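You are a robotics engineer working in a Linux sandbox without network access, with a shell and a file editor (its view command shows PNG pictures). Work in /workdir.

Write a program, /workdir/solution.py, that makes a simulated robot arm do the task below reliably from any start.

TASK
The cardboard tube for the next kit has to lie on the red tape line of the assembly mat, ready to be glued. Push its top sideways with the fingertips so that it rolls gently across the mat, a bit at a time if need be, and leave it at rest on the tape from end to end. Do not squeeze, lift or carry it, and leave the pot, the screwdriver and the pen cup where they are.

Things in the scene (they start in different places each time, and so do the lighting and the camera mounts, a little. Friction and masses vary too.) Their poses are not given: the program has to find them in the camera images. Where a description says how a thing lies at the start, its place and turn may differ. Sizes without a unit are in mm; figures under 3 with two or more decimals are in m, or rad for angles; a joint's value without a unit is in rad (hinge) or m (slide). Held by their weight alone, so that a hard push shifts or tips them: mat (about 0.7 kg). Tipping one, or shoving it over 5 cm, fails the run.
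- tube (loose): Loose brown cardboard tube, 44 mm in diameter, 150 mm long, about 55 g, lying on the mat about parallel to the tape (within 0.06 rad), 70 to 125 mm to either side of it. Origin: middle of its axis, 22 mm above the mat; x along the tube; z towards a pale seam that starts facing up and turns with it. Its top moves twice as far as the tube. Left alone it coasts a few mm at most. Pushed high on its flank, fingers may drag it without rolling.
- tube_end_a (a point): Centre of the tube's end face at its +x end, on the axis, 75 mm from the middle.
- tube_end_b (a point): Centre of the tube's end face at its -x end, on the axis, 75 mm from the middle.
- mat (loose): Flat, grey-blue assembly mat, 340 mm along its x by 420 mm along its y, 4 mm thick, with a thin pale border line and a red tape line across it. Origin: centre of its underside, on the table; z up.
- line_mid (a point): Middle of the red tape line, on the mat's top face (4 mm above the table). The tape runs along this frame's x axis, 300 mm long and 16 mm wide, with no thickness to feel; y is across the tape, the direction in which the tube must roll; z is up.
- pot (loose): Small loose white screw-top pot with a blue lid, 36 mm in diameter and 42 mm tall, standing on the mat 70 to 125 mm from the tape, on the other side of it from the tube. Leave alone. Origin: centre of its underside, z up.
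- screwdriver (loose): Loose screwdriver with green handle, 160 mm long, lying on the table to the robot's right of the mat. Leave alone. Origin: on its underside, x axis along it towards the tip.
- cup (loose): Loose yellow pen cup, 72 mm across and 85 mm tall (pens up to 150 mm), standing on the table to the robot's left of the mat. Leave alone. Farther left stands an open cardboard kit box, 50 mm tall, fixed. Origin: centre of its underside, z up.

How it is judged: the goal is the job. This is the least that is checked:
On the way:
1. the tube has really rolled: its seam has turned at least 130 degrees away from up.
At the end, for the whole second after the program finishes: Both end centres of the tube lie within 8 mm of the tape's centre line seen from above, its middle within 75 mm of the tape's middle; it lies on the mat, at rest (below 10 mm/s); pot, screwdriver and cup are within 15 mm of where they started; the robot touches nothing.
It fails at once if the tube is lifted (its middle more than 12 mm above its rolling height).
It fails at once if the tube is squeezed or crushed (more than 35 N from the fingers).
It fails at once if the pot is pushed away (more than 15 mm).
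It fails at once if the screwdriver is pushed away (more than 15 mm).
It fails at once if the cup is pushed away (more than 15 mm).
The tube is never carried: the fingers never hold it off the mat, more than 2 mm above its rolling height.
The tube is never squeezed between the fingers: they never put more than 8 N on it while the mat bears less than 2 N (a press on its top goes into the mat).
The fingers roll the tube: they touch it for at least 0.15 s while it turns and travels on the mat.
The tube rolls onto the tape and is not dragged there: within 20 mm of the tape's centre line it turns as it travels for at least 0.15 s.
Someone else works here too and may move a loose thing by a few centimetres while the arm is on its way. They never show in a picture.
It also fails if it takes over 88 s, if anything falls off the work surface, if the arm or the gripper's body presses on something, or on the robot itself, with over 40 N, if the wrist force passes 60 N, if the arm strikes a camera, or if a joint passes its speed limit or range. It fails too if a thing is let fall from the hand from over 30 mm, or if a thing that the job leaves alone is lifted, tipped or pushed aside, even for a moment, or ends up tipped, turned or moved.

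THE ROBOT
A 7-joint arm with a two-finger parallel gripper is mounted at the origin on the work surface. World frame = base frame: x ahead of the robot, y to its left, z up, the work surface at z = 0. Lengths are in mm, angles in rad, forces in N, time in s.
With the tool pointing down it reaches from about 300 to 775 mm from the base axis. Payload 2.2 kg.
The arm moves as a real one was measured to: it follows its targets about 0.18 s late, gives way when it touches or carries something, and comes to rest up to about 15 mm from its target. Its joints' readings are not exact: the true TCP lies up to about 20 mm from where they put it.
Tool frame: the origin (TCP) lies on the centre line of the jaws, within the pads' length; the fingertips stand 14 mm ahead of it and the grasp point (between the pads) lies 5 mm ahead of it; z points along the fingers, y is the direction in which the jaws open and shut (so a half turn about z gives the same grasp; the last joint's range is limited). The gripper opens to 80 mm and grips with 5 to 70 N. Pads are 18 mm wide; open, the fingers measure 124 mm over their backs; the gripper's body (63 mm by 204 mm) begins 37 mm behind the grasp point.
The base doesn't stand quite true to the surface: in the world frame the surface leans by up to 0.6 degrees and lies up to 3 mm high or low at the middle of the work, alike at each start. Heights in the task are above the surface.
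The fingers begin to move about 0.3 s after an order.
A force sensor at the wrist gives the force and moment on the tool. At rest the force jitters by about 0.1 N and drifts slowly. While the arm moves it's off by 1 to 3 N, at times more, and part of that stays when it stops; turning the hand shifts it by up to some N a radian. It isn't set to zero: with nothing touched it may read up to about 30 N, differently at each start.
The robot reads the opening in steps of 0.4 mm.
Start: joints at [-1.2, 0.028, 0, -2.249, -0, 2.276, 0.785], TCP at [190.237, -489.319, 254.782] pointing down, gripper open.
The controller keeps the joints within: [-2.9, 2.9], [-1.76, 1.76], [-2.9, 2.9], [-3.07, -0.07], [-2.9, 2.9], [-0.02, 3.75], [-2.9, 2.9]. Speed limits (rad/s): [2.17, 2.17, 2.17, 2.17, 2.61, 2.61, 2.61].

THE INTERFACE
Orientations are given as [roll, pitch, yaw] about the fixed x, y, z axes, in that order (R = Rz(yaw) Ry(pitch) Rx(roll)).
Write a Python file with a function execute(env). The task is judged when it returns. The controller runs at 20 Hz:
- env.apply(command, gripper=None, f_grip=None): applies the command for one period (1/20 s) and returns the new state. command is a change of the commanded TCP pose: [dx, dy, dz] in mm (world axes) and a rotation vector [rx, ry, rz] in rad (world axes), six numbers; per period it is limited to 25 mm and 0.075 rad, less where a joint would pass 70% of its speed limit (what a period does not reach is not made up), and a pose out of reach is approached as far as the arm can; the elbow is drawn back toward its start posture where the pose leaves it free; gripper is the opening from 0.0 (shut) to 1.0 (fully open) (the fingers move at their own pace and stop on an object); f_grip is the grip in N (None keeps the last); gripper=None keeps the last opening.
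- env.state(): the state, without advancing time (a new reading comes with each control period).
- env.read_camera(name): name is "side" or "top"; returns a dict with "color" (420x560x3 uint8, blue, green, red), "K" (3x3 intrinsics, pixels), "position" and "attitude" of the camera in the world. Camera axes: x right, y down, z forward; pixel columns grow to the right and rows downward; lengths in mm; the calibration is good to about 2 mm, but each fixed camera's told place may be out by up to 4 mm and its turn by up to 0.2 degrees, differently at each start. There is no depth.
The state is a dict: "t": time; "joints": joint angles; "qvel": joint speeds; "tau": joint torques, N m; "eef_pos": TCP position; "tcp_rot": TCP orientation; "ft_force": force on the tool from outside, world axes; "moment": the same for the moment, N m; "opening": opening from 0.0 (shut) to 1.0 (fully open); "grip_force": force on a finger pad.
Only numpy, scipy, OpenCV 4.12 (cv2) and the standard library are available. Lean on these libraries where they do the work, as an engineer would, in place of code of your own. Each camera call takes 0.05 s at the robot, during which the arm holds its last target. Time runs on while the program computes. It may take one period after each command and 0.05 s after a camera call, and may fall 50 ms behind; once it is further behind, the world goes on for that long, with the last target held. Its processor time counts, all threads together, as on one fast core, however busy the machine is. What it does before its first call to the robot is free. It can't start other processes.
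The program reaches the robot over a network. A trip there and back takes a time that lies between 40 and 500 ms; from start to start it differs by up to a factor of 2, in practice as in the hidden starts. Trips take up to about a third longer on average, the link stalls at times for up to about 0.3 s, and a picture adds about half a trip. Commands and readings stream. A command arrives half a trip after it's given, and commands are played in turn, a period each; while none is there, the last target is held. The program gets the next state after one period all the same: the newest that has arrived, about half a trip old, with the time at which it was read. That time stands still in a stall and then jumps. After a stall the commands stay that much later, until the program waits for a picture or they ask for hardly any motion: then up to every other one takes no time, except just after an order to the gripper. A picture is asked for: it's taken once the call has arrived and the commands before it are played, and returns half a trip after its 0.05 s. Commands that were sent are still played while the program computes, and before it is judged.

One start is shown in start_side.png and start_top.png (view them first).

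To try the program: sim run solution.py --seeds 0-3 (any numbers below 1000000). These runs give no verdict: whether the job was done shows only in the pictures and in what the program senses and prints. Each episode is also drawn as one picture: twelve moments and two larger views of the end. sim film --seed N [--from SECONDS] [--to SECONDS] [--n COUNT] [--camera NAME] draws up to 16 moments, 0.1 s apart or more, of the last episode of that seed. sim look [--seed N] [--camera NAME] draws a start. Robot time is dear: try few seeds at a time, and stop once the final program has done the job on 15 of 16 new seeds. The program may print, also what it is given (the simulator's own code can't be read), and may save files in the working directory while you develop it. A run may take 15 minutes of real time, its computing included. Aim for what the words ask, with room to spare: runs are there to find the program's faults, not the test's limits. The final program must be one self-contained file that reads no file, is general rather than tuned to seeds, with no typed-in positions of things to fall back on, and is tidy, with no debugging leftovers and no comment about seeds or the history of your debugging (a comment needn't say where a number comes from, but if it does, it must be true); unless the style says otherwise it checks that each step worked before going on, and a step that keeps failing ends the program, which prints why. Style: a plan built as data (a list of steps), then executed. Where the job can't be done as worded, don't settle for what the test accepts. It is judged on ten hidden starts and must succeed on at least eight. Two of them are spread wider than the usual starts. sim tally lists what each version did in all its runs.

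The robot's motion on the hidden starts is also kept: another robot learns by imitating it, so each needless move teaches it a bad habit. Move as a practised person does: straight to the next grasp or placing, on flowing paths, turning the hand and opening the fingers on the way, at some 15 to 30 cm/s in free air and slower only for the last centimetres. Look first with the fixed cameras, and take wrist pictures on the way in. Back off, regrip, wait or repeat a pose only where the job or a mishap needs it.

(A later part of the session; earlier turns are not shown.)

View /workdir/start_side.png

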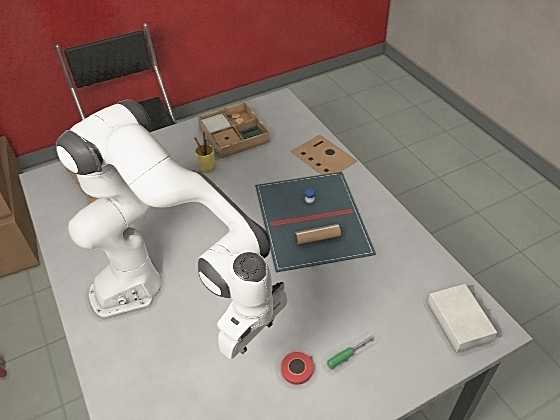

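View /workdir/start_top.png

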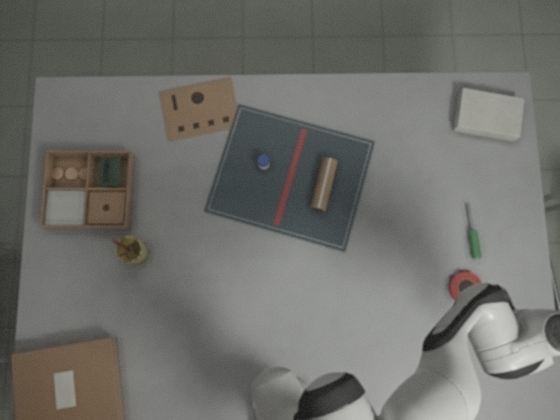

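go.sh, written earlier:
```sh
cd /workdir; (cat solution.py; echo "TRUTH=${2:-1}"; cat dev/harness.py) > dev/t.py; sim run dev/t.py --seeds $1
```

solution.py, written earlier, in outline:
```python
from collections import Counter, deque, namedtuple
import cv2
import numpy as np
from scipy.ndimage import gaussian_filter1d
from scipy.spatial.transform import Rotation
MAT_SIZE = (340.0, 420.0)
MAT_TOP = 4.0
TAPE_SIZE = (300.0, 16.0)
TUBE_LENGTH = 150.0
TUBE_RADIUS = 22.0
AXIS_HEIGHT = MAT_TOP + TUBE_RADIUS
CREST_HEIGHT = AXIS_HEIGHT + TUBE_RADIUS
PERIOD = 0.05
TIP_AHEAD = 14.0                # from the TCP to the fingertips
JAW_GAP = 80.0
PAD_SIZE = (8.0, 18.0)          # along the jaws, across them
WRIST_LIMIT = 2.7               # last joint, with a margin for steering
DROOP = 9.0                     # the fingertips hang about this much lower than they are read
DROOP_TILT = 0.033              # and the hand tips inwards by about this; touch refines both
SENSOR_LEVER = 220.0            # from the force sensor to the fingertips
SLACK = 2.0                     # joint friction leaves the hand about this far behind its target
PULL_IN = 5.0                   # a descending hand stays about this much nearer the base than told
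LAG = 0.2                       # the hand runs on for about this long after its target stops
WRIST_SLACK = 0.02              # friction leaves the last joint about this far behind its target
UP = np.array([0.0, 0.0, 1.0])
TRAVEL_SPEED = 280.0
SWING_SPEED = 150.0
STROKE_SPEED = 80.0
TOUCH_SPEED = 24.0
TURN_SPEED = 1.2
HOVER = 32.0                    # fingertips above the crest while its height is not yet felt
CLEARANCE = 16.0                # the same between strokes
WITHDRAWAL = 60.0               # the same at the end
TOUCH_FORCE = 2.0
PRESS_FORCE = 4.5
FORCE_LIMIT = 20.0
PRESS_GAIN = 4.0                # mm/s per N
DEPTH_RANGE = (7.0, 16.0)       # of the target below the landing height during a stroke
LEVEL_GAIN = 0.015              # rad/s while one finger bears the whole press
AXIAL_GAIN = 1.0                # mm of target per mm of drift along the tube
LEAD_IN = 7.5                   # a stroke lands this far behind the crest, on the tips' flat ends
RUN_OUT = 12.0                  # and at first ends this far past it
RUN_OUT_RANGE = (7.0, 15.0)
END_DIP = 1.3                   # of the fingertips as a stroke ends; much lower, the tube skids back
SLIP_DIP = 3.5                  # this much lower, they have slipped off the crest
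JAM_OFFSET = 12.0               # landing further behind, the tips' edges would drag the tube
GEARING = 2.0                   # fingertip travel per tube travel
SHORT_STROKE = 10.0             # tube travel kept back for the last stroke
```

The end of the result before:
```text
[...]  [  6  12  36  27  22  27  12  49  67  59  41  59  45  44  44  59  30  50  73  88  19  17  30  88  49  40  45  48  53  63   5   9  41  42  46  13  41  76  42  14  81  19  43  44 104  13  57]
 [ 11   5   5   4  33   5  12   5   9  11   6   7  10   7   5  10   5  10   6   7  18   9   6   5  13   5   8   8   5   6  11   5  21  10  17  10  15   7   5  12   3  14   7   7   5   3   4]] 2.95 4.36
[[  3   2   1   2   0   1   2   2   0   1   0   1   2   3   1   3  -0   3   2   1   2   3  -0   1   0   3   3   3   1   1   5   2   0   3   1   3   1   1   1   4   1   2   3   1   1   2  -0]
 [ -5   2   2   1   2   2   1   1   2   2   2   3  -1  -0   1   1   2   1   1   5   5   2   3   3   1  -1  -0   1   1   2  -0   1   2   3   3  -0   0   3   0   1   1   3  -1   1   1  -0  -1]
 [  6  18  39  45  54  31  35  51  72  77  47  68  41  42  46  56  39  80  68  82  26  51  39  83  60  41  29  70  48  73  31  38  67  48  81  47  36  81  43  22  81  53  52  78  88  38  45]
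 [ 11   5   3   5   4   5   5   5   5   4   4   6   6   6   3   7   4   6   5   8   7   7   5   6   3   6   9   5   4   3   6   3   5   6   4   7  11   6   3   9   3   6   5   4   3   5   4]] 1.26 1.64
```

```bash
cd /workdir/dev; cat > ev5.py <<'E'
import sys,pickle,glob;sys.path.insert(0,'..')
from solution import *
D=pickle.load(open('ds2.pkl','rb'));D.append(('',pickle.load(open('r_560_-26.pkl','rb'))[1][1:3],np.array([-5,-2,-8.]),0,0))
R={};sh=grid(np.arange(-54,55,1.5),np.arange(-54,55,1.5))
for f,sp,err,n,ds in D:
  for i,p in enumerate(sp):
    v=View(p);g=p['s']['eef_pos']-14*UP+err;h=line_angle(p['s']['tcp_rot'][2]+np.pi/2);pose=np.r_[g[:2],h]
    s=g-v.position;sl=axes(h)@s[:2]/-s[2];poses=np.c_[to_world(sh,pose),np.full(len(sh),h)]
    M=cv2.morphologyEx(v.shade,cv2.MORPH_BLACKHAT,np.ones((7,7),np.uint8))
    G=[-axes(h)@err[:2]]+list(grid([-18,18],[-18,18])) if i==0 else [np.zeros(2)]+list(grid([-6,6],[-8,8]))
    for top in(99,16,10):
        pad=box(8,18,0,18);fl=pad[:,:2]+pad[:,2:]*sl;e=min(65*sl[1]-32,top,fl[:,1].max());fl[:,1]=np.minimum(fl[:,1],e);pad=np.c_[fl,np.full(8,g[2])]
        for opn in(0,1):
            C=[]
            for sd in(44,-44):
                c=v.outline(M,pad+[sd,0,0],pose,3.);k=((c[1]+c[2])[:,1]/2<e-4)|(opn==0);C.append(v.contrast((M,c[1][k],c[2][k],c[3],1),poses))
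            for cn,S in(('sum',C[0]+C[1]),('prod',np.sqrt(np.maximum(C,0).prod(0)))):
                E=np.array([sh[np.argmax(S*np.exp(-((sh-q)**2).sum(1)/2/(35 if i==0 else 14)**2))] for q in G])
                R.setdefault((i,top,opn,cn),[]).append([E[0,1],abs(E[0]).max(),abs(E).max()])
for k,e in sorted(R.items()):e=np.array(e);print('%22s %4.1f sd %.2f'%(k,e[:,0].mean(),e[:,0].std()),np.sort(e[:,1])[-3:],np.sort(e[:,2])[-5:])
E
python3 ev5.py
```

```text
    (0, 10, 0, 'prod')  7.3 sd 5.29 [16.5 18.  19.5] [18. 18. 18. 21. 24.]
     (0, 10, 0, 'sum')  7.4 sd 5.00 [16.5 16.5 18. ] [18.  18.  19.5 24.  24. ]
    (0, 10, 1, 'prod')  7.1 sd 5.68 [18.  19.5 22.5] [21.  21.  21.  22.5 25.5]
     (0, 10, 1, 'sum')  7.7 sd 5.98 [19.5 21.  22.5] [21.  21.  22.5 24.  24. ]
    (0, 16, 0, 'prod')  4.7 sd 3.58 [10.5 13.5 13.5] [10.5 12.  13.5 15.  24. ]
     (0, 16, 0, 'sum')  4.7 sd 3.44 [10.5 12.  13.5] [12.  13.5 15.  24.  24. ]
    (0, 16, 1, 'prod')  5.3 sd 4.07 [13.5 13.5 15. ] [18.  19.5 19.5 21.  25.5]
     (0, 16, 1, 'sum')  5.4 sd 3.71 [13.5 13.5 15. ] [18.  19.5 19.5 24.  24. ]
    (0, 99, 0, 'prod')  1.9 sd 2.05 [6.  6.  7.5] [ 7.5  7.5  9.  15.  24. ]
     (0, 99, 0, 'sum')  1.8 sd 2.09 [6.  6.  7.5] [ 7.5  9.  13.5 24.  24. ]
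    (0, 99, 1, 'prod')  3.6 sd 2.67 [7.5 7.5 7.5] [ 9.   9.   9.  10.5 25.5]
     (0, 99, 1, 'sum')  3.7 sd 2.33 [7.5 7.5 7.5] [ 9.  10.5 16.5 24.  24. ]
    (1, 10, 0, 'prod')  3.2 sd 2.11 [ 6.   7.5 10.5] [10.5 10.5 10.5 10.5 13.5]
     (1, 10, 0, 'sum')  3.1 sd 2.01 [6.  7.5 9. ] [10.5 10.5 10.5 10.5 13.5]
    (1, 10, 1, 'prod')  2.9 sd 1.80 [4.5 6.  9. ] [ 9.   9.   9.   9.  10.5]
     (1, 10, 1, 'sum')  2.9 sd 1.83 [4.5 6.  9. ] [ 7.5  9.   9.   9.  10.5]
    (1, 16, 0, 'prod')  2.8 sd 1.64 [4.5 6.  6. ] [ 9.  9.  9.  9. 12.]
     (1, 16, 0, 'sum')  2.7 sd 1.71 [4.5 6.  6. ] [ 9.  9.  9.  9. 12.]
    (1, 16, 1, 'prod')  2.6 sd 1.69 [4.5 6.  7.5] [7.5 7.5 9.  9.  9. ]
     (1, 16, 1, 'sum')  2.6 sd 1.75 [4.5 6.  7.5] [7.5 7.5 9.  9.  9. ]
    (1, 99, 0, 'prod')  1.2 sd 1.22 [3. 3. 3.] [6.  6.  6.  7.5 9. ]
     (1, 99, 0, 'sum')  1.0 sd 1.35 [3.  3.  4.5] [4.5 6.  6.  7.5 7.5]
    (1, 99, 1, 'prod')  2.1 sd 1.60 [4.5 4.5 7.5] [6.  7.5 7.5 7.5 9. ]
     (1, 99, 1, 'sum')  2.1 sd 1.57 [4.5 4.5 7.5] [6.  6.  7.5 7.5 9. ]
```

```bash
cd /workdir; cp dev/t.py dev/t_old_outline.py; cat solution.py; cat dev/go.sh
```

```bash
cd /workdir; diff dev/t.py solution.py; cat dev/ev5.py; cat dev/b3.py
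```

```text
"""Roll the cardboard tube onto the red tape with light fingertip strokes over its top.

The jaws stay open and in line with the tube, so both fingertips rest on its crest. Each stroke
lands just behind the crest, presses a few newtons, moves sideways twice as far as the tube is to
roll, and lifts off just past the crest. Turning the hand during a stroke steers the tube parallel
to the tape. The top camera finds the scene; the side camera, which sees under the hand, measures
the tape, the tube and the fingertips between strokes.

Units are mm, rad, N and s. A planar pose is [x, y, yaw] in the world.
"""
from collections import Counter, deque, namedtuple

import cv2
import numpy as np
from scipy.ndimage import gaussian_filter1d
from scipy.spatial.transform import Rotation

# Scene
MAT_SIZE = (340.0, 420.0)
MAT_TOP = 4.0
TAPE_SIZE = (300.0, 16.0)
TUBE_LENGTH = 150.0
TUBE_RADIUS = 22.0
AXIS_HEIGHT = MAT_TOP + TUBE_RADIUS
CREST_HEIGHT = AXIS_HEIGHT + TUBE_RADIUS

# Robot
PERIOD = 0.05
TIP_AHEAD = 14.0                # from the TCP to the fingertips
JAW_GAP = 80.0
PAD_SIZE = (8.0, 18.0)          # along the jaws, across them
WRIST_LIMIT = 2.7               # last joint, with a margin for steering
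DROOP = 9.0                     # the fingertips hang about this much lower than they are read
DROOP_TILT = 0.033              # and the hand tips inwards by about this; touch refines both
SENSOR_LEVER = 220.0            # from the force sensor to the fingertips
SLACK = 2.0                     # joint friction leaves the hand about this far behind its target
PULL_IN = 5.0                   # a descending hand stays about this much nearer the base than told
LAG = 0.2                       # the hand runs on for about this long after its target stops
WRIST_SLACK = 0.02              # friction leaves the last joint about this far behind its target
UP = np.array([0.0, 0.0, 1.0])

# Motion
TRAVEL_SPEED = 280.0
SWING_SPEED = 150.0
STROKE_SPEED = 80.0
TOUCH_SPEED = 24.0
TURN_SPEED = 1.2
HOVER = 32.0                    # fingertips above the crest while its height is not yet felt
CLEARANCE = 16.0                # the same between strokes
WITHDRAWAL = 60.0               # the same at the end
TOUCH_FORCE = 2.0
PRESS_FORCE = 4.5
FORCE_LIMIT = 20.0
PRESS_GAIN = 4.0                # mm/s per N
DEPTH_RANGE = (7.0, 16.0)       # of the target below the landing height during a stroke
LEVEL_GAIN = 0.015              # rad/s while one finger bears the whole press
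AXIAL_GAIN = 1.0                # mm of target per mm of drift along the tube
LEAD_IN = 7.5                   # a stroke lands this far behind the crest, on the tips' flat ends
RUN_OUT = 12.0                  # and at first ends this far past it
RUN_OUT_RANGE = (7.0, 15.0)
END_DIP = 1.3                   # of the fingertips as a stroke ends; much lower, the tube skids back
SLIP_DIP = 3.5                  # this much lower, they have slipped off the crest
JAM_OFFSET = 12.0               # landing further behind, the tips' edges would drag the tube
GEARING = 2.0                   # fingertip travel per tube travel
SHORT_STROKE = 10.0             # tube travel kept back for the last stroke
LANE = 20.0                     # the tube is drawn to within this of the tape's middle
LEAN_RANGE = (-10.0, 4.0)       # of a stroke against lengthwise creep; outwards it eases the press
STEER_LIMIT = 0.12              # per stroke

# Goal
END_TOLERANCE = 4.0             # either end of the tube from the tape's centre line
LEAST_ROLL = TUBE_RADIUS * np.radians(155)
SURPRISE = (15.0, 8.0, 0.08)    # a tube this far from where it was expected has gone its own way
RETRIES = 4                     # in a row, per step
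TIME_LIMIT = 75.0


class StepFailed(Exception):
    """A step did not have the effect it should have."""


# ---------------------------------------------------------------- geometry

def axes(yaw):
    """Rows: the unit vectors along and across a heading."""
    return np.array([[np.cos(yaw), np.sin(yaw)], [-np.sin(yaw), np.cos(yaw)]])


def line_angle(angle):
    """The same undirected line's angle, within a quarter turn of zero."""
    return (angle + np.pi / 2) % np.pi - np.pi / 2


def bearing(point):
    return np.arctan2(point[1], point[0])


def relative(pose, frame):
    """A planar pose as [along, across, yaw] in another's frame."""
    return np.r_[axes(frame[2]) @ (pose[:2] - frame[:2]), line_angle(pose[2] - frame[2])]


def to_world(points, frame):
    """Points given as [along, across] in a planar pose's frame."""
    return points @ axes(frame[2]) + frame[:2]


def grid(*ranges):
    """Every combination of the values, one per row."""
    return np.stack(np.meshgrid(*ranges, indexing="ij"), -1).reshape(-1, len(ranges))


def box(length, width, bottom, top):
    return grid([-length / 2, length / 2], [-width / 2, width / 2], [bottom, top])


# ---------------------------------------------------------------- vision

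EDGE_BIAS = 2.0                 # seen at 45 degrees, tube and pads seem about this much further off
TAPE_SHAPE = box(*TAPE_SIZE, MAT_TOP, MAT_TOP)
MAT_SHAPE = box(*MAT_SIZE, 0.0, MAT_TOP)
TUBE_SHAPE = np.array([[end, TUBE_RADIUS * np.cos(a), AXIS_HEIGHT + TUBE_RADIUS * np.sin(a)]
                       for end in (-TUBE_LENGTH / 2, TUBE_LENGTH / 2)
                       for a in np.linspace(0, 2 * np.pi, 36, endpoint=False)])


class View:
    """One picture, as maps of the colours that tell things apart, with its camera's geometry."""

    def __init__(self, shot):
        self.position = np.asarray(shot["position"], float)
        self.matrix = shot["K"] @ Rotation.from_euler("xyz", shot["attitude"]).as_matrix().T
        blue, green, red = cv2.split(shot["color"].astype(np.float32))
        grey = cv2.cvtColor(shot["color"], cv2.COLOR_BGR2GRAY).astype(np.float32)
        level = cv2.GaussianBlur(grey, (0, 0), 1.5) + 10
        self.red = (red - 2 * green + blue) / level
        self.brown = (green - blue) / level
        self.raw_brown = cv2.medianBlur(green - blue, 3) / 100  # unaffected by white glare
        self.light = np.log(cv2.GaussianBlur(grey, (0, 0), 0.7) + 10)
        self.shade = np.minimum(self.light, np.log(0.8 * grey.mean() + 10))  # highlights cut off

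    def sample(self, colour, points):
        """A colour map's values at a two-dimensional array of world points."""
        rays = (points - self.position).astype(np.float32)
        pixels = cv2.perspectiveTransform(rays[..., :2] / rays[..., 2:], self.matrix)
        return cv2.remap(colour, pixels, None, cv2.INTER_LINEAR)

    def rectify(self, colour, frame, along, across, height):
        """A colour map on a level grid in a planar frame: rows along it, columns across it."""
        flat = to_world(grid(along, across), frame).reshape(len(along), len(across), 2)
        return self.sample(colour, np.dstack([flat, np.full(flat.shape[:2], height)]))

    def slide(self, points, height):
        """Move world points along their lines of sight to a height."""
        rays = points - self.position
        return self.position + rays * (height - self.position[2]) / rays[..., 2:]

    def slant(self, point, heading):
        """Run of the line of sight to a point, across a heading, per mm of its fall."""
        sight = point - self.position
        return axes(heading)[1] @ sight[:2] / -sight[2]

    def outline(self, colour, shape, pose, margin, weight=1.0):
        """A cue for fit(): points just inside and outside a convex shape's outline as seen here."""
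        height = shape[:, 2].mean()
        world = np.c_[to_world(shape[:, :2], pose), shape[:, 2]]
        flat = (self.slide(world, height)[:, :2] - pose[:2]) @ axes(pose[2]).T
        hull = cv2.convexHull(flat.astype(np.float32))[:, 0]
        sides = np.roll(hull, -1, axis=0) - hull
        lengths = np.linalg.norm(sides, axis=1)
        starts = np.cumsum(lengths) - lengths
        stations = np.linspace(0, lengths.sum(), 100, endpoint=False)
        side = np.searchsorted(starts, stations, side="right") - 1
        tangent = sides[side] / lengths[side, None]
        edge = hull[side] + tangent * (stations - starts[side])[:, None]
        inward = tangent[:, ::-1] * [-margin, margin]
        return colour, edge + inward, edge - inward, height, weight

    def contrast(self, cue, poses):
        """For each pose, by how much the cue's colour is stronger inside its outline than outside."""
        colour, inner, outer, height, weight = cue
        local = np.r_[inner, outer] @ [1, 1j]
        flat = (poses[:, :2] @ [1, 1j])[:, None] + np.exp(1j * poses[:, 2:]) * local
        values = self.sample(colour, np.dstack([flat.real, flat.imag, np.full(flat.shape, height)]))
        return weight * (values[:, :len(inner)] - values[:, len(inner):]).mean(axis=1)

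    def fit(self, cues, pose, reach, turn, pitch=3.0):
        """Coarse-to-fine search around a pose; returns the best pose and its first cue's contrast."""
        step = pitch * np.array([1, 1, 2 / TUBE_LENGTH])
        span = np.array([reach, reach, turn])
        for _ in range(4):
            counts = np.ceil(span / step - 1e-6)
            poses = pose + grid(*(np.arange(-n, n + 1) for n in counts)) * step
            pose = poses[np.argmax(sum(self.contrast(cue, poses) for cue in cues))]
            span, step = np.minimum(span, 0.8 * step), 0.4 * step
        return pose, self.contrast(cues[0], pose[None])[0]

    def rough_tape(self):
        """Rough pose of the red patch on the table that is most like the tape in size."""
        centre = self.slide(self.position + self.matrix[2], 0.0)[:2]
        cell, reach = 2.0, 500.0
        ticks = np.arange(-reach, reach, cell)
        plane = self.rectify(self.red, np.r_[centre, 0], ticks, ticks, MAT_TOP)
        mask = cv2.GaussianBlur(plane, (0, 0), 1) > np.median(plane) + 0.25
        patches, _ = cv2.findContours(mask.T.astype(np.uint8), cv2.RETR_LIST, cv2.CHAIN_APPROX_SIMPLE)
        best, least = None, 0.6 * TAPE_SIZE[0]
        for patch in patches:
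            middle, (length, width), degrees = cv2.minAreaRect(patch)
            if length < width:
                length, width, degrees = width, length, degrees + 90
            misfit = abs(cell * length - TAPE_SIZE[0]) + 2 * abs(cell * width - TAPE_SIZE[1])
            if misfit < least:
                place = centre + cell * np.array(middle) - reach
                best, least = np.r_[place, line_angle(np.radians(degrees))], misfit
        if best is None:
            raise StepFailed("nothing like the tape is to be seen")
        return best

    def tape(self, guess):
        """Pose of the tape, from its own edges and the mat's."""
        rough = [self.outline(self.red, TAPE_SHAPE, guess, 8.0),
                 self.outline(self.light, MAT_SHAPE, guess, 18.0, -0.5)]
        pose, _ = self.fit(rough, guess, 50.0, 0.1, pitch=8.0)
        cues = [self.outline(self.red, TAPE_SHAPE, pose, 5.0),
                self.outline(self.light, MAT_SHAPE, pose, 2.5, -1.0)]
        pose, strength = self.fit(cues, pose, 12.0, 0.06, pitch=2.0)
        if strength < 0.02:
            raise StepFailed("the tape is not to be seen")
        return pose

    def tube(self, guess, reach=63.0, turn=0.36):
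        """Pose of the tube, within a reach and a turn of the guess."""
        rough = [self.outline(self.brown, TUBE_SHAPE, guess, 12.0)]
        pose, strength = self.fit(rough, guess, reach, turn, pitch=9.0)
        if strength < 0.025:
            raise StepFailed("the tube is not to be seen")
        pose, _ = self.fit([self.outline(self.brown, TUBE_SHAPE, pose, 5.0)], pose, 6.0, 0.08)
        return self.sharpen_tube(pose)

    def sharpen_tube(self, pose):
        """Refine the tube's skew and sideways place from its profile, averaged along its length."""
        slant = self.slant(np.r_[pose[:2], AXIS_HEIGHT], pose[2])
        half_width = TUBE_RADIUS * np.hypot(slant, 1)
        across = np.arange(-half_width - 16, half_width + 16)
        along = np.linspace(-0.44, 0.44, 45) * TUBE_LENGTH

        def strip(colour, yaw):
            return self.rectify(colour, np.r_[pose[:2], yaw], along, across, AXIS_HEIGHT)

        # Edges, seam and shading all run along the axis: the profile is crispest at the true yaw.
        yaws = pose[2] + np.linspace(-0.09, 0.09, 37)
        on_tube = np.abs(across) < half_width + 5
        crispness = [np.sum(np.diff(strip(self.light, yaw).mean(axis=0)[on_tube]) ** 2) for yaw in yaws]
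        yaw = yaws[np.argmax(gaussian_filter1d(crispness, 2))]

        # Brightness edges are sharp but glare can reverse them; colour edges are soft but sure.
        shifts = np.arange(-9, 9.1, 0.25)
        score = np.zeros(len(shifts))
        for colour, margin, weight in ((self.raw_brown, 6.0, 1.0), (self.light, 2.5, 0.15)):
            profile = weight * np.median(strip(colour, yaw), axis=0)
            for side in (-1, 1):
                score += np.interp(shifts + side * (half_width - margin), across, profile)
                score -= np.interp(shifts + side * (half_width + margin), across, profile)
        shift = shifts[np.argmax(score)] - EDGE_BIAS * slant
        return np.r_[pose[:2] + shift * axes(yaw)[1], yaw]

    def fingertips(self, guess, heading, spread=25.0):
        """A point on the line of sight to the middle between the fingertips, about a spread from a guess.

        The lower ends of the two black pads are the mark: the gripper's body may hide the rest.
        """
        frame, reach, half_gap = np.r_[guess[:2], heading], 36, round((JAW_GAP + PAD_SIZE[0]) / 2)
        along = np.arange(-reach - half_gap - 20, reach + half_gap + 21)
        across = np.arange(-reach - 20, reach + 21)
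        patch = self.rectify(self.shade, frame, along, across, guess[2])
        spots = cv2.morphologyEx(patch, cv2.MORPH_BLACKHAT, np.ones((27, 1), np.uint8))
        spots = cv2.blur(spots, (7, 7))
        shifts = grid(np.arange(-reach, reach + 1), np.arange(-reach, reach + 1))

        def pad_end(place):
            rows, columns = (shifts + [place, 0] - [along[0], across[0]]).T
            inside = (spots[rows, columns - 5 * away] + spots[rows, columns]) / 2
            return np.maximum(inside - spots[rows, columns - 13 * away], 0)

        away = int(np.sign(self.slant(guess, heading)))
        match = np.sqrt(pad_end(half_gap) * pad_end(-half_gap))
        best = np.argmax(match * np.exp(-np.sum(shifts ** 2, axis=1) / (2 * spread ** 2)))
        if match[best] < 0.05:
            raise StepFailed("the fingertips are not to be seen")
        self.m = match[best]
        return np.r_[to_world(shifts[best], frame), guess[2]]


# ---------------------------------------------------------------- arm

def ease(duration, ramp=0.3):
    """Share of a move done after each period, with smooth starting and stopping."""
    count = int(np.ceil((max(duration, ramp / 2) + ramp) / PERIOD))
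    times = (np.arange(count) + 0.5) * PERIOD
    speed = np.sin(np.pi / 2 * np.minimum(np.minimum(times, times[::-1]) / ramp, 1)) ** 2
< truncated lines 301-357 >
...  def zero_force(self):
        self.tare += self.wrenches.mean(axis=0)

    def command(self, target, heading):
        self.tilt += np.clip(self.level - self.tilt, -0.002, 0.002)
        tilt_axis = np.cross(target, UP) / np.hypot(*target[:2])
        attitude = (Rotation.from_rotvec(self.tilt * tilt_axis)
                    * Rotation.from_euler("xyz", [np.pi, 0, heading - np.pi / 2]))
        change = np.r_[target - self.target, (attitude * self.attitude.inv()).as_rotvec()]
        self.target, self.heading, self.attitude = target, heading, attitude
        self.states.append(self.env.apply(change))
        self.lowest = min(self.lowest, self.tips[2])

    def look(self, camera):
        view = View(self.env.read_camera(camera))
        self.states.append(self.env.state())
        return view

    def path(self, goal, heading, speed, via=None, ramp=0.3):
        """Targets along a straight line to a goal, or along a curve drawn towards a via point."""
        start, turn = self.target, heading - self.heading
        via = (start + goal) / 2 if via is None else via
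        duration = max(np.linalg.norm(goal - start) / speed, abs(turn) / TURN_SPEED)
        return [((1 - u) ** 2 * start + 2 * u * (1 - u) * via + u ** 2 * goal, self.heading + u * turn)
                for u in ease(duration, ramp)]

    def glide(self, *args, **kwargs):
        for target, heading in self.path(*args, **kwargs):
            self.command(target, heading)

    def hold_until(self, condition):
        """Hold the target, for a second at most, until the lagging arm meets a condition."""
        for _ in range(round(1 / PERIOD)):
            if condition():
                return
            self.command(self.target, self.heading)


# ---------------------------------------------------------------- job

def resting_height(offset):
    """Height of fingertips that rest on the tube this far to the side of its crest."""
    overhang = np.clip(np.abs(offset) - PAD_SIZE[1] / 2, 0, TUBE_RADIUS)
    return AXIS_HEIGHT + np.sqrt(TUBE_RADIUS ** 2 - overhang ** 2)


def stops_from(across):
    """Places across the tape to roll to, in turn; more than one only for a tube very near it."""
    if abs(across) >= LEAST_ROLL:
        return [0.0]
    roll = np.copysign(LEAST_ROLL, across)
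    clear_of_pot = abs(across - roll) < 15
    return [across - roll if clear_of_pot else across + roll, 0.0]


class Job:
    """What is known of the scene, and the actions and checks that the plan is made of."""

    def __init__(self, env):
        self.arm = Arm(env)
        self.tape = self.tube = None
        self.error = -DROOP * UP    # fingertips as seen and felt, minus fingertips as read
        self.felt = False           # whether a touch has settled that error
        self.trim = 0.0             # sideways correction of the aim, learnt from the landings
        self.lead_in = LEAD_IN
        self.run_out = RUN_OUT      # adapted to how far the fingertips dip as the strokes end
        self.stops = None           # fixed by the first stroke
        self.lane = None            # place along the tape to keep the tube at, likewise
        self.arrived = False        # whether the latest stroke was to end on the tape
        self.far_side = None        # the side of the tube, 1 or -1, away from the side camera

    # Measurements

    def observe(self, trust):
        """Look from the side. A tube near where it was expected is put between the two places."""
        view = self.arm.look("side")
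        expected = relative(self.tube, self.tape)
        tape = view.tape(self.tape)
        change = relative(view.tube(self.tube), tape) - expected
        as_expected = np.all(np.abs(change) < SURPRISE)
        pose = expected + (trust if as_expected else 1) * change
        self.tape, self.tube = tape, np.r_[to_world(pose[:2], tape), tape[2] + pose[2]]
        self.far_side = -np.sign(self.off_crest(view.position))
        return view, as_expected

    def off_crest(self, point):
        return (point[:2] - self.tube[:2]) @ axes(self.tube[2])[1]

    def still_to_roll(self):
        across = relative(self.tube, self.tape)[1]
        return (self.stops or stops_from(across))[0] - across

    def over_tube(self, offset, height):
        """Arm target that puts the fingertips to the side of the crest and above it."""
        return np.r_[to_world(np.array([0, offset]), self.tube), CREST_HEIGHT + height] - self.error

    def landing(self, height):
        """Arm target at a height above the place where the next stroke is to begin."""
        lead = self.lead_in if self.felt else 0.7 * self.lead_in
        return self.over_tube(-np.clip(self.still_to_roll() / 2, -lead, lead), height)

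    def along_tube(self):
        """The nearest heading that puts the jaws in line with the tube."""
        return self.arm.heading + line_angle(self.tube[2] - self.arm.heading)

    # Parts of a stroke

    def touch_down(self):
        """Curve down behind the crest and lower the fingertips until they rest on the tube."""
        arm = self.arm
        arm.zero_force()
        from_afar = arm.target[2] > self.landing(CLEARANCE + 5)[2]
        aim = self.landing(14.0 if from_afar else 2.0)
        floor = self.landing(-22.0 if self.felt else -34.0)[2]
        across = np.r_[axes(self.tube[2])[1], 0]
        outwards = np.r_[axes(bearing(aim))[0], 0]
        goal = aim + PULL_IN * outwards + (0 if from_afar else self.trim) * across
        arm.glide(goal, self.along_tube(), SWING_SPEED, via=np.r_[goal[:2], arm.target[2]], ramp=0.25)
        arm.hold_until(lambda: arm.tips[2] < goal[2] + 22)

        def touching():
            return arm.press > (TOUCH_FORCE if arm.slower_than(TOUCH_SPEED / 2) else PRESS_FORCE)

        while not touching() and arm.target[2] > floor:
            arm.command(arm.target - (0 if arm.stalled else TOUCH_SPEED * PERIOD) * UP, arm.heading)
        arm.hold_until(touching)
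        if not touching():
            raise StepFailed("the fingertips did not meet the tube")
        if not from_afar:
            self.trim = np.clip(self.trim + 0.7 * (aim - arm.tips) @ across, -4, 4)
        arm.command(arm.target + SLACK * UP, arm.heading)

    def calibrate(self):
        """The touching fingertips are where their line of sight meets the tube."""
        arm = self.arm
        view, as_expected = self.observe(trust=0.0)
        if not as_expected:
            raise StepFailed("the tube moved while the hand came down")
        seen = view.fingertips(arm.tips + self.error, line_angle(arm.heading), spread=10.0)
        for height in np.arange(CREST_HEIGHT, CREST_HEIGHT - 12, -0.2):
            point = view.slide(seen, height)
            if height < resting_height(self.off_crest(point)) + 0.2:
                self.error, self.felt = point - arm.tips, True
                return
        raise StepFailed("the fingertips came down beside the tube")

    def check_height(self):
        excess = (self.arm.tips + self.error)[2] - CREST_HEIGHT
        if abs(excess) > 3.5:
            raise StepFailed("the fingertips did not land at the height of the tube's crest")
        self.error = self.error - excess / 2 * UP

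    def sweep(self):
        """Roll and steer the tube under a light press that both fingertips share."""
        arm = self.arm
        way, start = self.still_to_roll(), arm.tips
        sense, distance = np.sign(way), abs(way)
        past_crest = sense * self.off_crest(start + self.error)
        if not -JAM_OFFSET < past_crest < self.run_out:
            raise StepFailed("the fingertips landed too far from the tube's crest")
        lengthwise, sideways, skew = relative(self.tube, self.tape)
        if self.stops is None:
            self.stops, self.lane = stops_from(sideways), np.clip(lengthwise, -LANE, LANE)

        room = (self.run_out - past_crest) / (GEARING - 1)
        reaches_stop = distance < room + 1
        travel = distance if reaches_stop else min(room, max(distance - SHORT_STROKE, distance / 2))
        steer = -np.clip(skew, -STEER_LIMIT, STEER_LIMIT)
        along, across = np.c_[axes(self.tube[2] + steer / 2), [0, 0]]
        forward = sense * across
        goal = np.r_[start[:2], arm.target[2]] + GEARING * travel * forward
        wrist_turn = steer - (bearing(goal) - bearing(start))
        end_heading = arm.read_heading + steer + np.clip(wrist_turn, -WRIST_SLACK, WRIST_SLACK)

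        def press_at(place, heading):
            if arm.press > FORCE_LIMIT:
                raise StepFailed("the fingertips press too hard")
            if arm.tips[2] < start[2] - SLIP_DIP:
                raise StepFailed("the fingertips slipped off the tube's crest")
            depth = start[2] - arm.target[2] + PRESS_GAIN * (PRESS_FORCE - arm.press) * PERIOD
            place = place - AXIAL_GAIN * ((arm.tips - start) @ along) * along
            arm.level += LEVEL_GAIN * arm.imbalance * PERIOD
            arm.command(np.r_[place[:2], start[2] - np.clip(depth, *DEPTH_RANGE)], heading)

        lean = np.clip(self.lane - lengthwise, *LEAN_RANGE)
        end = goal + lean * along
        for place, heading in arm.path(end, end_heading, STROKE_SPEED):
            press_at(place, heading)
        self.tube = self.tube + np.r_[travel * forward[:2], steer]
        if not reaches_stop:
            return

        # The last millimetres count: lead the hand on until it is about to reach the goal.
        for _ in range(round(1 / PERIOD)):
            shortfall = (goal - arm.tips - LAG * arm.velocity) @ forward
            if shortfall < 1 and arm.slower_than(STROKE_SPEED / 4):
                break
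            if arm.slower_than(STROKE_SPEED / 2):
                end = end + min(0.2 * shortfall, 1.0) * forward
            press_at(end, end_heading)
        self.arrived = len(self.stops) == 1
        self.stops = self.stops[-1:]

    def rise(self, height):
        arm = self.arm
        goal = np.r_[arm.target[:2], self.over_tube(0, height)[2]]
        arm.glide(goal, arm.heading, SWING_SPEED, ramp=0.25)

    def lift_off(self):
        """Leave the tube; a hand that would hide it from the camera swings back over it at once."""
        arm = self.arm
        height = CLEARANCE if self.felt else HOVER

        def beyond_crest():
            return self.far_side * self.off_crest(arm.tips + self.error) > 0

        self.rise(height)
        arm.hold_until(lambda: (arm.tips + self.error)[2] > CREST_HEIGHT and arm.press < TOUCH_FORCE)
        if not beyond_crest():
            arm.glide(self.over_tube(self.far_side * LEAD_IN, height), self.along_tube(),
                      SWING_SPEED, ramp=0.25)
        arm.hold_until(lambda: beyond_crest() and arm.tips[2] > arm.target[2] - CLEARANCE + 2)

    def review(self, dip):
        """Check how a stroke went and fit the next one to it."""
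        self.run_out = np.clip(self.run_out + max(2 * (END_DIP - dip), -3), *RUN_OUT_RANGE)
        _, as_expected = self.observe(trust=0.65)
        if not as_expected:
            raise StepFailed("the tube did not follow the fingertips")

    # Steps of the plan

    def survey(self):
        view = self.arm.look("top")
        self.tape = view.tape(view.rough_tape())
        self.tube = view.tube(self.tape, reach=153.0, turn=0.12)

    def approach(self):
        """Sweep in over the tube, turning the hand the short way if the last joint allows."""
        arm, heading = self.arm, self.along_tube()
        joints = arm.states[-1]["joints"]
        base_turn = max(bearing(self.tube), bearing(self.tape)) - joints[0]
        if joints[6] + base_turn - (heading - arm.heading) > WRIST_LIMIT:
            heading += np.pi
        goal = self.landing(HOVER)
        arm.glide(goal, heading, TRAVEL_SPEED, via=(arm.target + goal) / 2 + 50 * UP, ramp=0.8)

    def sight_fingertips(self):
        arm = self.arm
        arm.hold_until(lambda: arm.slower_than(40))
        view, _ = self.observe(trust=0.4)
        self.error = view.fingertips(arm.tips + self.error, line_angle(arm.heading)) - arm.tips

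    def stroke(self):
        """Land and roll; unless that reaches the tape, lift off and see how the tube went."""
        self.arrived = False
        try:
            self.touch_down()
            if self.felt:
                self.check_height()
            else:
                self.calibrate()
            self.arm.lowest = landed = self.arm.tips[2]
            self.sweep()
            if not self.arrived:
                self.lift_off()
                self.review(dip=landed - self.arm.lowest)
        except StepFailed:
            # After a mishap the fingertips are sighted and felt afresh, and land nearer the crest.
            self.felt, self.lead_in = False, max(self.lead_in - 1.5, LEAD_IN / 2)
            self.lift_off()
            raise

    def withdraw(self):
        self.rise(WITHDRAWAL)

    def confirm(self):
        self.arm.hold_until(lambda: (self.arm.tips + self.error)[2] > CREST_HEIGHT + HOVER)
        self.observe(trust=0.85)
        _, across, skew = relative(self.tube, self.tape)
        miss = abs(across) + abs(np.sin(skew)) * TUBE_LENGTH / 2
        if miss > END_TOLERANCE:
            raise StepFailed(f"an end of the tube lies {miss:.1f} mm off the centre line")
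        print(f"The tube lies on the tape, its ends within {miss:.1f} mm of the centre line.")


# ---------------------------------------------------------------- plan

# A step repeats its action until its condition holds. After a failure the plan is taken up again
# `back` steps earlier.
Step = namedtuple("Step", "name action until back", defaults=(lambda: True, 0))


def make_plan(job):
    return [
        Step("find the tape and the tube", job.survey),
        Step("reach over the tube", job.approach),
        Step("sight the fingertips and the tube", job.sight_fingertips),
        Step("roll the tube onto the tape", job.stroke, until=lambda: job.arrived, back=1),
        Step("lift the hand away", job.withdraw),
        Step("check that the tube lies on the tape", job.confirm, back=2),
    ]


def execute(env):
    job = Job(env)
    plan = make_plan(job)
    failures = Counter()
    index = 0
    while index < len(plan):
        step = plan[index]
        try:
            step.action()
        except StepFailed as failure:
            failures[step.name] += 1
            if failures[step.name] > RETRIES:
                print(f"Stopped at '{step.name}': {failure}.")
                return
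            print(f"Trying '{step.name}' again: {failure}.")
            index -= step.back
        else:
            failures[step.name] = 0
            if step.until():
                index += 1
                continue
        if env.state()["t"] > TIME_LIMIT:
            print(f"Stopped at '{step.name}': no time is left to repeat it.")
            return
cd /workdir; (cat solution.py; echo "TRUTH=${2:-1}"; cat dev/harness.py) > dev/t.py; sim run dev/t.py --seeds $1
```

```text
31,32c31
< PAD_SIZE = (8.0, 18.0, 18.0)    # along the jaws, across them, along the fingers
< BODY_EDGE = (32.0, 65.0)        # the gripper body's outline: beside the fingertips, above them
---
> PAD_SIZE = (8.0, 18.0)          # along the jaws, across them
141,142c140
<         dark = np.minimum(self.light, np.log(0.8 * grey.mean() + 10))
<         self.black = cv2.morphologyEx(dark, cv2.MORPH_BLACKHAT, np.ones((7, 7), np.uint8))  # the pads
---
>         self.shade = np.minimum(self.light, np.log(0.8 * grey.mean() + 10))  # highlights cut off
161c159
<         """Run of the line of sight to a point, along and across a heading, per mm of its fall."""
---
>         """Run of the line of sight to a point, across a heading, per mm of its fall."""
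163c161
<         return axes(heading) @ sight[:2] / -sight[2]
---
>         return axes(heading)[1] @ sight[:2] / -sight[2]
189c187
<     def fit(self, cues, pose, reach, turn, pitch=3.0, combine=sum):
---
>     def fit(self, cues, pose, reach, turn, pitch=3.0):
196c194
<             pose = poses[np.argmax(combine([self.contrast(cue, poses) for cue in cues]))]
---
>             pose = poses[np.argmax(sum(self.contrast(cue, poses) for cue in cues))]
244c242
<         slant = self.slant(np.r_[pose[:2], AXIS_HEIGHT], pose[2])[1]
---
>         slant = self.slant(np.r_[pose[:2], AXIS_HEIGHT], pose[2])
269,284c267,288
<     def fingertips(self, guess, heading):
<         """A point on the line of sight to the middle between the two fingertips."""
<         pose = np.r_[guess[:2], heading]
<         slant = self.slant(guess, heading)
<         corners = box(*PAD_SIZE[:2], 0.0, PAD_SIZE[2])
<         seen = corners[:, :2] + corners[:, 2:] * slant
<         # The gripper's body hides the pads' upper part.
<         away = np.sign(slant[1])
<         body_edge = max(BODY_EDGE[1] * abs(slant[1]) - BODY_EDGE[0], 0)
<         pad = np.c_[seen[:, 0], away * np.minimum(away * seen[:, 1], body_edge), np.full(8, guess[2])]
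<         shift = np.array([(JAW_GAP + PAD_SIZE[0]) / 2, 0, 0])
<         cues = [self.outline(self.black, pad + side * shift, pose, 3.0) for side in (1, -1)]
<         # The product keeps a single dark spot from passing for the pair.
<         pose, strength = self.fit(cues, pose, 33.0, 0.0,
<                                   combine=lambda pair: np.maximum(pair, 0).prod(axis=0))
<         if strength < 0.08:
---
>     def fingertips(self, guess, heading, spread=25.0):
>         """A point on the line of sight to the middle between the fingertips, about a spread from a guess.
> 
>         The lower ends of the two black pads are the mark: the gripper's body may hide the rest.
>         """
>         frame, reach, half_gap = np.r_[guess[:2], heading], 36, round((JAW_GAP + PAD_SIZE[0]) / 2)
>         along = np.arange(-reach - half_gap - 20, reach + half_gap + 21)
>         across = np.arange(-reach - 20, reach + 21)
>         patch = self.rectify(self.shade, frame, along, across, guess[2])
>         spots = cv2.morphologyEx(patch, cv2.MORPH_BLACKHAT, np.ones((27, 1), np.uint8))
>         spots = cv2.blur(spots, (7, 7))
>         shifts = grid(np.arange(-reach, reach + 1), np.arange(-reach, reach + 1))
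> 
>         def pad_end(place):
>             rows, columns = (shifts + [place, 0] - [along[0], across[0]]).T
>             inside = (spots[rows, columns - 5 * away] + spots[rows, columns]) / 2
>             return np.maximum(inside - spots[rows, columns - 13 * away], 0)
> 
>         away = int(np.sign(self.slant(guess, heading)))
>         match = np.sqrt(pad_end(half_gap) * pad_end(-half_gap))
>         best = np.argmax(match * np.exp(-np.sum(shifts ** 2, axis=1) / (2 * spread ** 2)))
>         if match[best] < 0.05:
286c290,291
<         return np.r_[pose[:2] - EDGE_BIAS * slant[1] * axes(heading)[1], guess[2]]
---
>         self.m = match[best]
>         return np.r_[to_world(shifts[best], frame), guess[2]]
415a421
>         self.lead_in = LEAD_IN
449c455
<         lead = LEAD_IN if self.felt else 0.7 * LEAD_IN
---
>         lead = self.lead_in if self.felt else 0.7 * self.lead_in
489c495
<         seen = view.fingertips(arm.tips + self.error, line_angle(arm.heading))
---
>         seen = view.fingertips(arm.tips + self.error, line_angle(arm.heading), spread=10.0)
500d505
<             self.felt = False
530d534
<                 self.felt = False
579d582
<         expected = self.tube
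582,584d584
<             # Fingertips further back than thought drag the tube too far; further on, they lose it.
<             shift = np.clip(0.25 * self.off_crest(expected), -4, 4)
<             self.error = self.error + np.r_[shift * axes(self.tube[2])[1], 0]
620a621,623
>             if not self.arrived:
>                 self.lift_off()
>                 self.review(dip=landed - self.arm.lowest)
621a625,626
>             # After a mishap the fingertips are sighted and felt afresh, and land nearer the crest.
>             self.felt, self.lead_in = False, max(self.lead_in - 1.5, LEAD_IN / 2)
623d627
<             self.observe(trust=1.0)
625,627d628
<         if not self.arrived:
<             self.lift_off()
<             self.review(dip=landed - self.arm.lowest)
654c655
<         Step("roll the tube onto the tape", job.stroke, until=lambda: job.arrived),
---
>         Step("roll the tube onto the tape", job.stroke, until=lambda: job.arrived, back=1),
684,715d684
< TRUTH=1
< 
< import pickle
< np.set_printoptions(precision=1,suppress=True,linewidth=200)
< _execute=execute
< class Rec:
<     def __init__(s,env): s.env=env;s.log=[];s.pics=[];s.job=None;s.tag=''
<     def state(s): return s.env.state()
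<     def apply(s,c,**k):
<         st=s.env.apply(c,**k); s.log.append(dict(st,cmd=s.job.arm.target,hd=s.job.arm.heading,tag=s.tag,tare=s.job.arm.tare,tube=s.job.tube,err=s.job.error)); return st
<     def read_camera(s,n):
<         c=s.env.read_camera(n); s.pics.append(dict(c,name=n,s=s.env.state(),tag=s.tag,tube=s.job.tube,tape=s.job.tape)); return c
< def execute(env):
<     r=Rec(env); init=Job.__init__
<     def i2(self,e): init(self,e); r.job=self
<     Job.__init__=i2
<     def wrap(n):
<         f=getattr(Job,n)
<         def g(j,*a):
<             r.tag=n
<             if n=='sweep': print('  %.1f land off %.1f dz %.1f err'%(env.state()['t'],j.off_crest(j.arm.tips+j.error),(j.arm.tips+j.error)[2]-48),j.error,'lvl %.1f'%(j.arm.level*57.3),'tube',relative(j.tube,j.tape)*[1,1,75])
<             return f(j,*a)
<         setattr(Job,n,g)
<     for n in('approach','sight_fingertips','touch_down','sweep','lift_off','withdraw'): wrap(n)
<     _execute(r); j=r.job; T=env.state()['t']; r.tag='after'
<     print('end %.1f side'%T,relative(j.tube,j.tape)*[1,1,75],'tape',j.tape*[1,1,57.3],'q7 %.2f'%env.state()['joints'][6])
<     if TRUTH:
<         j.arm.glide(j.arm.target+[0,0,60],j.arm.heading,250)
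<         j.arm.glide(np.array([330,-380,230.]),j.arm.heading-.6,400); j.arm.hold_until(lambda:j.arm.slower_than(80))
<         v=j.arm.look('top');tp=v.tape(j.tape);e=relative(v.tube(j.tube),tp)*[1,1,75];print('TOP TRUTH',e,'end err %.1f'%(abs(e[1])+abs(e[2])))
<     k='%d_%d'%(j.tape[0],j.tape[1]);print('log',k)
<     pickle.dump((r.log,r.pics),open(f'/workdir/dev/r_{k}.pkl','wb'))
import sys,pickle,glob;sys.path.insert(0,'..')
from solution import *
D=pickle.load(open('ds2.pkl','rb'));D.append(('',pickle.load(open('r_560_-26.pkl','rb'))[1][1:3],np.array([-5,-2,-8.]),0,0))
R={};sh=grid(np.arange(-54,55,1.5),np.arange(-54,55,1.5))
for f,sp,err,n,ds in D:
  for i,p in enumerate(sp):
    v=View(p);g=p['s']['eef_pos']-14*UP+err;h=line_angle(p['s']['tcp_rot'][2]+np.pi/2);pose=np.r_[g[:2],h]
    s=g-v.position;sl=axes(h)@s[:2]/-s[2];poses=np.c_[to_world(sh,pose),np.full(len(sh),h)]
    M=cv2.morphologyEx(v.shade,cv2.MORPH_BLACKHAT,np.ones((7,7),np.uint8))
    G=[-axes(h)@err[:2]]+list(grid([-18,18],[-18,18])) if i==0 else [np.zeros(2)]+list(grid([-6,6],[-8,8]))
    for top in(99,16,10):
        pad=box(8,18,0,18);fl=pad[:,:2]+pad[:,2:]*sl;e=min(65*sl[1]-32,top,fl[:,1].max());fl[:,1]=np.minimum(fl[:,1],e);pad=np.c_[fl,np.full(8,g[2])]
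        for opn in(0,1):
            C=[]
            for sd in(44,-44):
                c=v.outline(M,pad+[sd,0,0],pose,3.);k=((c[1]+c[2])[:,1]/2<e-4)|(opn==0);C.append(v.contrast((M,c[1][k],c[2][k],c[3],1),poses))
            for cn,S in(('sum',C[0]+C[1]),('prod',np.sqrt(np.maximum(C,0).prod(0)))):
                E=np.array([sh[np.argmax(S*np.exp(-((sh-q)**2).sum(1)/2/(35 if i==0 else 14)**2))] for q in G])
                R.setdefault((i,top,opn,cn),[]).append([E[0,1],abs(E[0]).max(),abs(E).max()])
for k,e in sorted(R.items()):e=np.array(e);print('%22s %4.1f sd %.2f'%(k,e[:,0].mean(),e[:,0].std()),np.sort(e[:,1])[-3:],np.sort(e[:,2])[-5:])
import sys,pickle;sys.path.insert(0,'..')
from solution import *
np.set_printoptions(linewidth=250,formatter={'float':'{:3.0f}'.format})
D=pickle.load(open('ds2.pkl','rb'));D.append(('',pickle.load(open('r_560_-26.pkl','rb'))[1][1:3],np.array([-5,-2,-8.]),0,0))
for i,spd,G in((0,25,lambda e:[-9*UP,e+[18,18,0],e+[-18,-18,0],e+[-18,18,0],e+[18,-18,0]]),(1,10,lambda e:[e,e+[8,8,0],e-[8,8,0]])):
    o=[];w=[]
    for f,sp,err,n,ds in D:
        p=sp[i];v=View(p);t=p['s']['eef_pos']-14*UP;h=line_angle(p['s']['tcp_rot'][2]+np.pi/2)
        E=[np.r_[axes(h)@(v.slide(v.fingertips(t+g,h,spd),(t+err)[2])-t-err)[:2],v.m*100] for g in G(err)]
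        o.append(np.r_[E[0],abs(np.array(E)[:,:2]).max()])
    o=np.array(o);print(o.T,'%.2f %.2f'%(o[:,1].mean(),o[:,1].std()))
```

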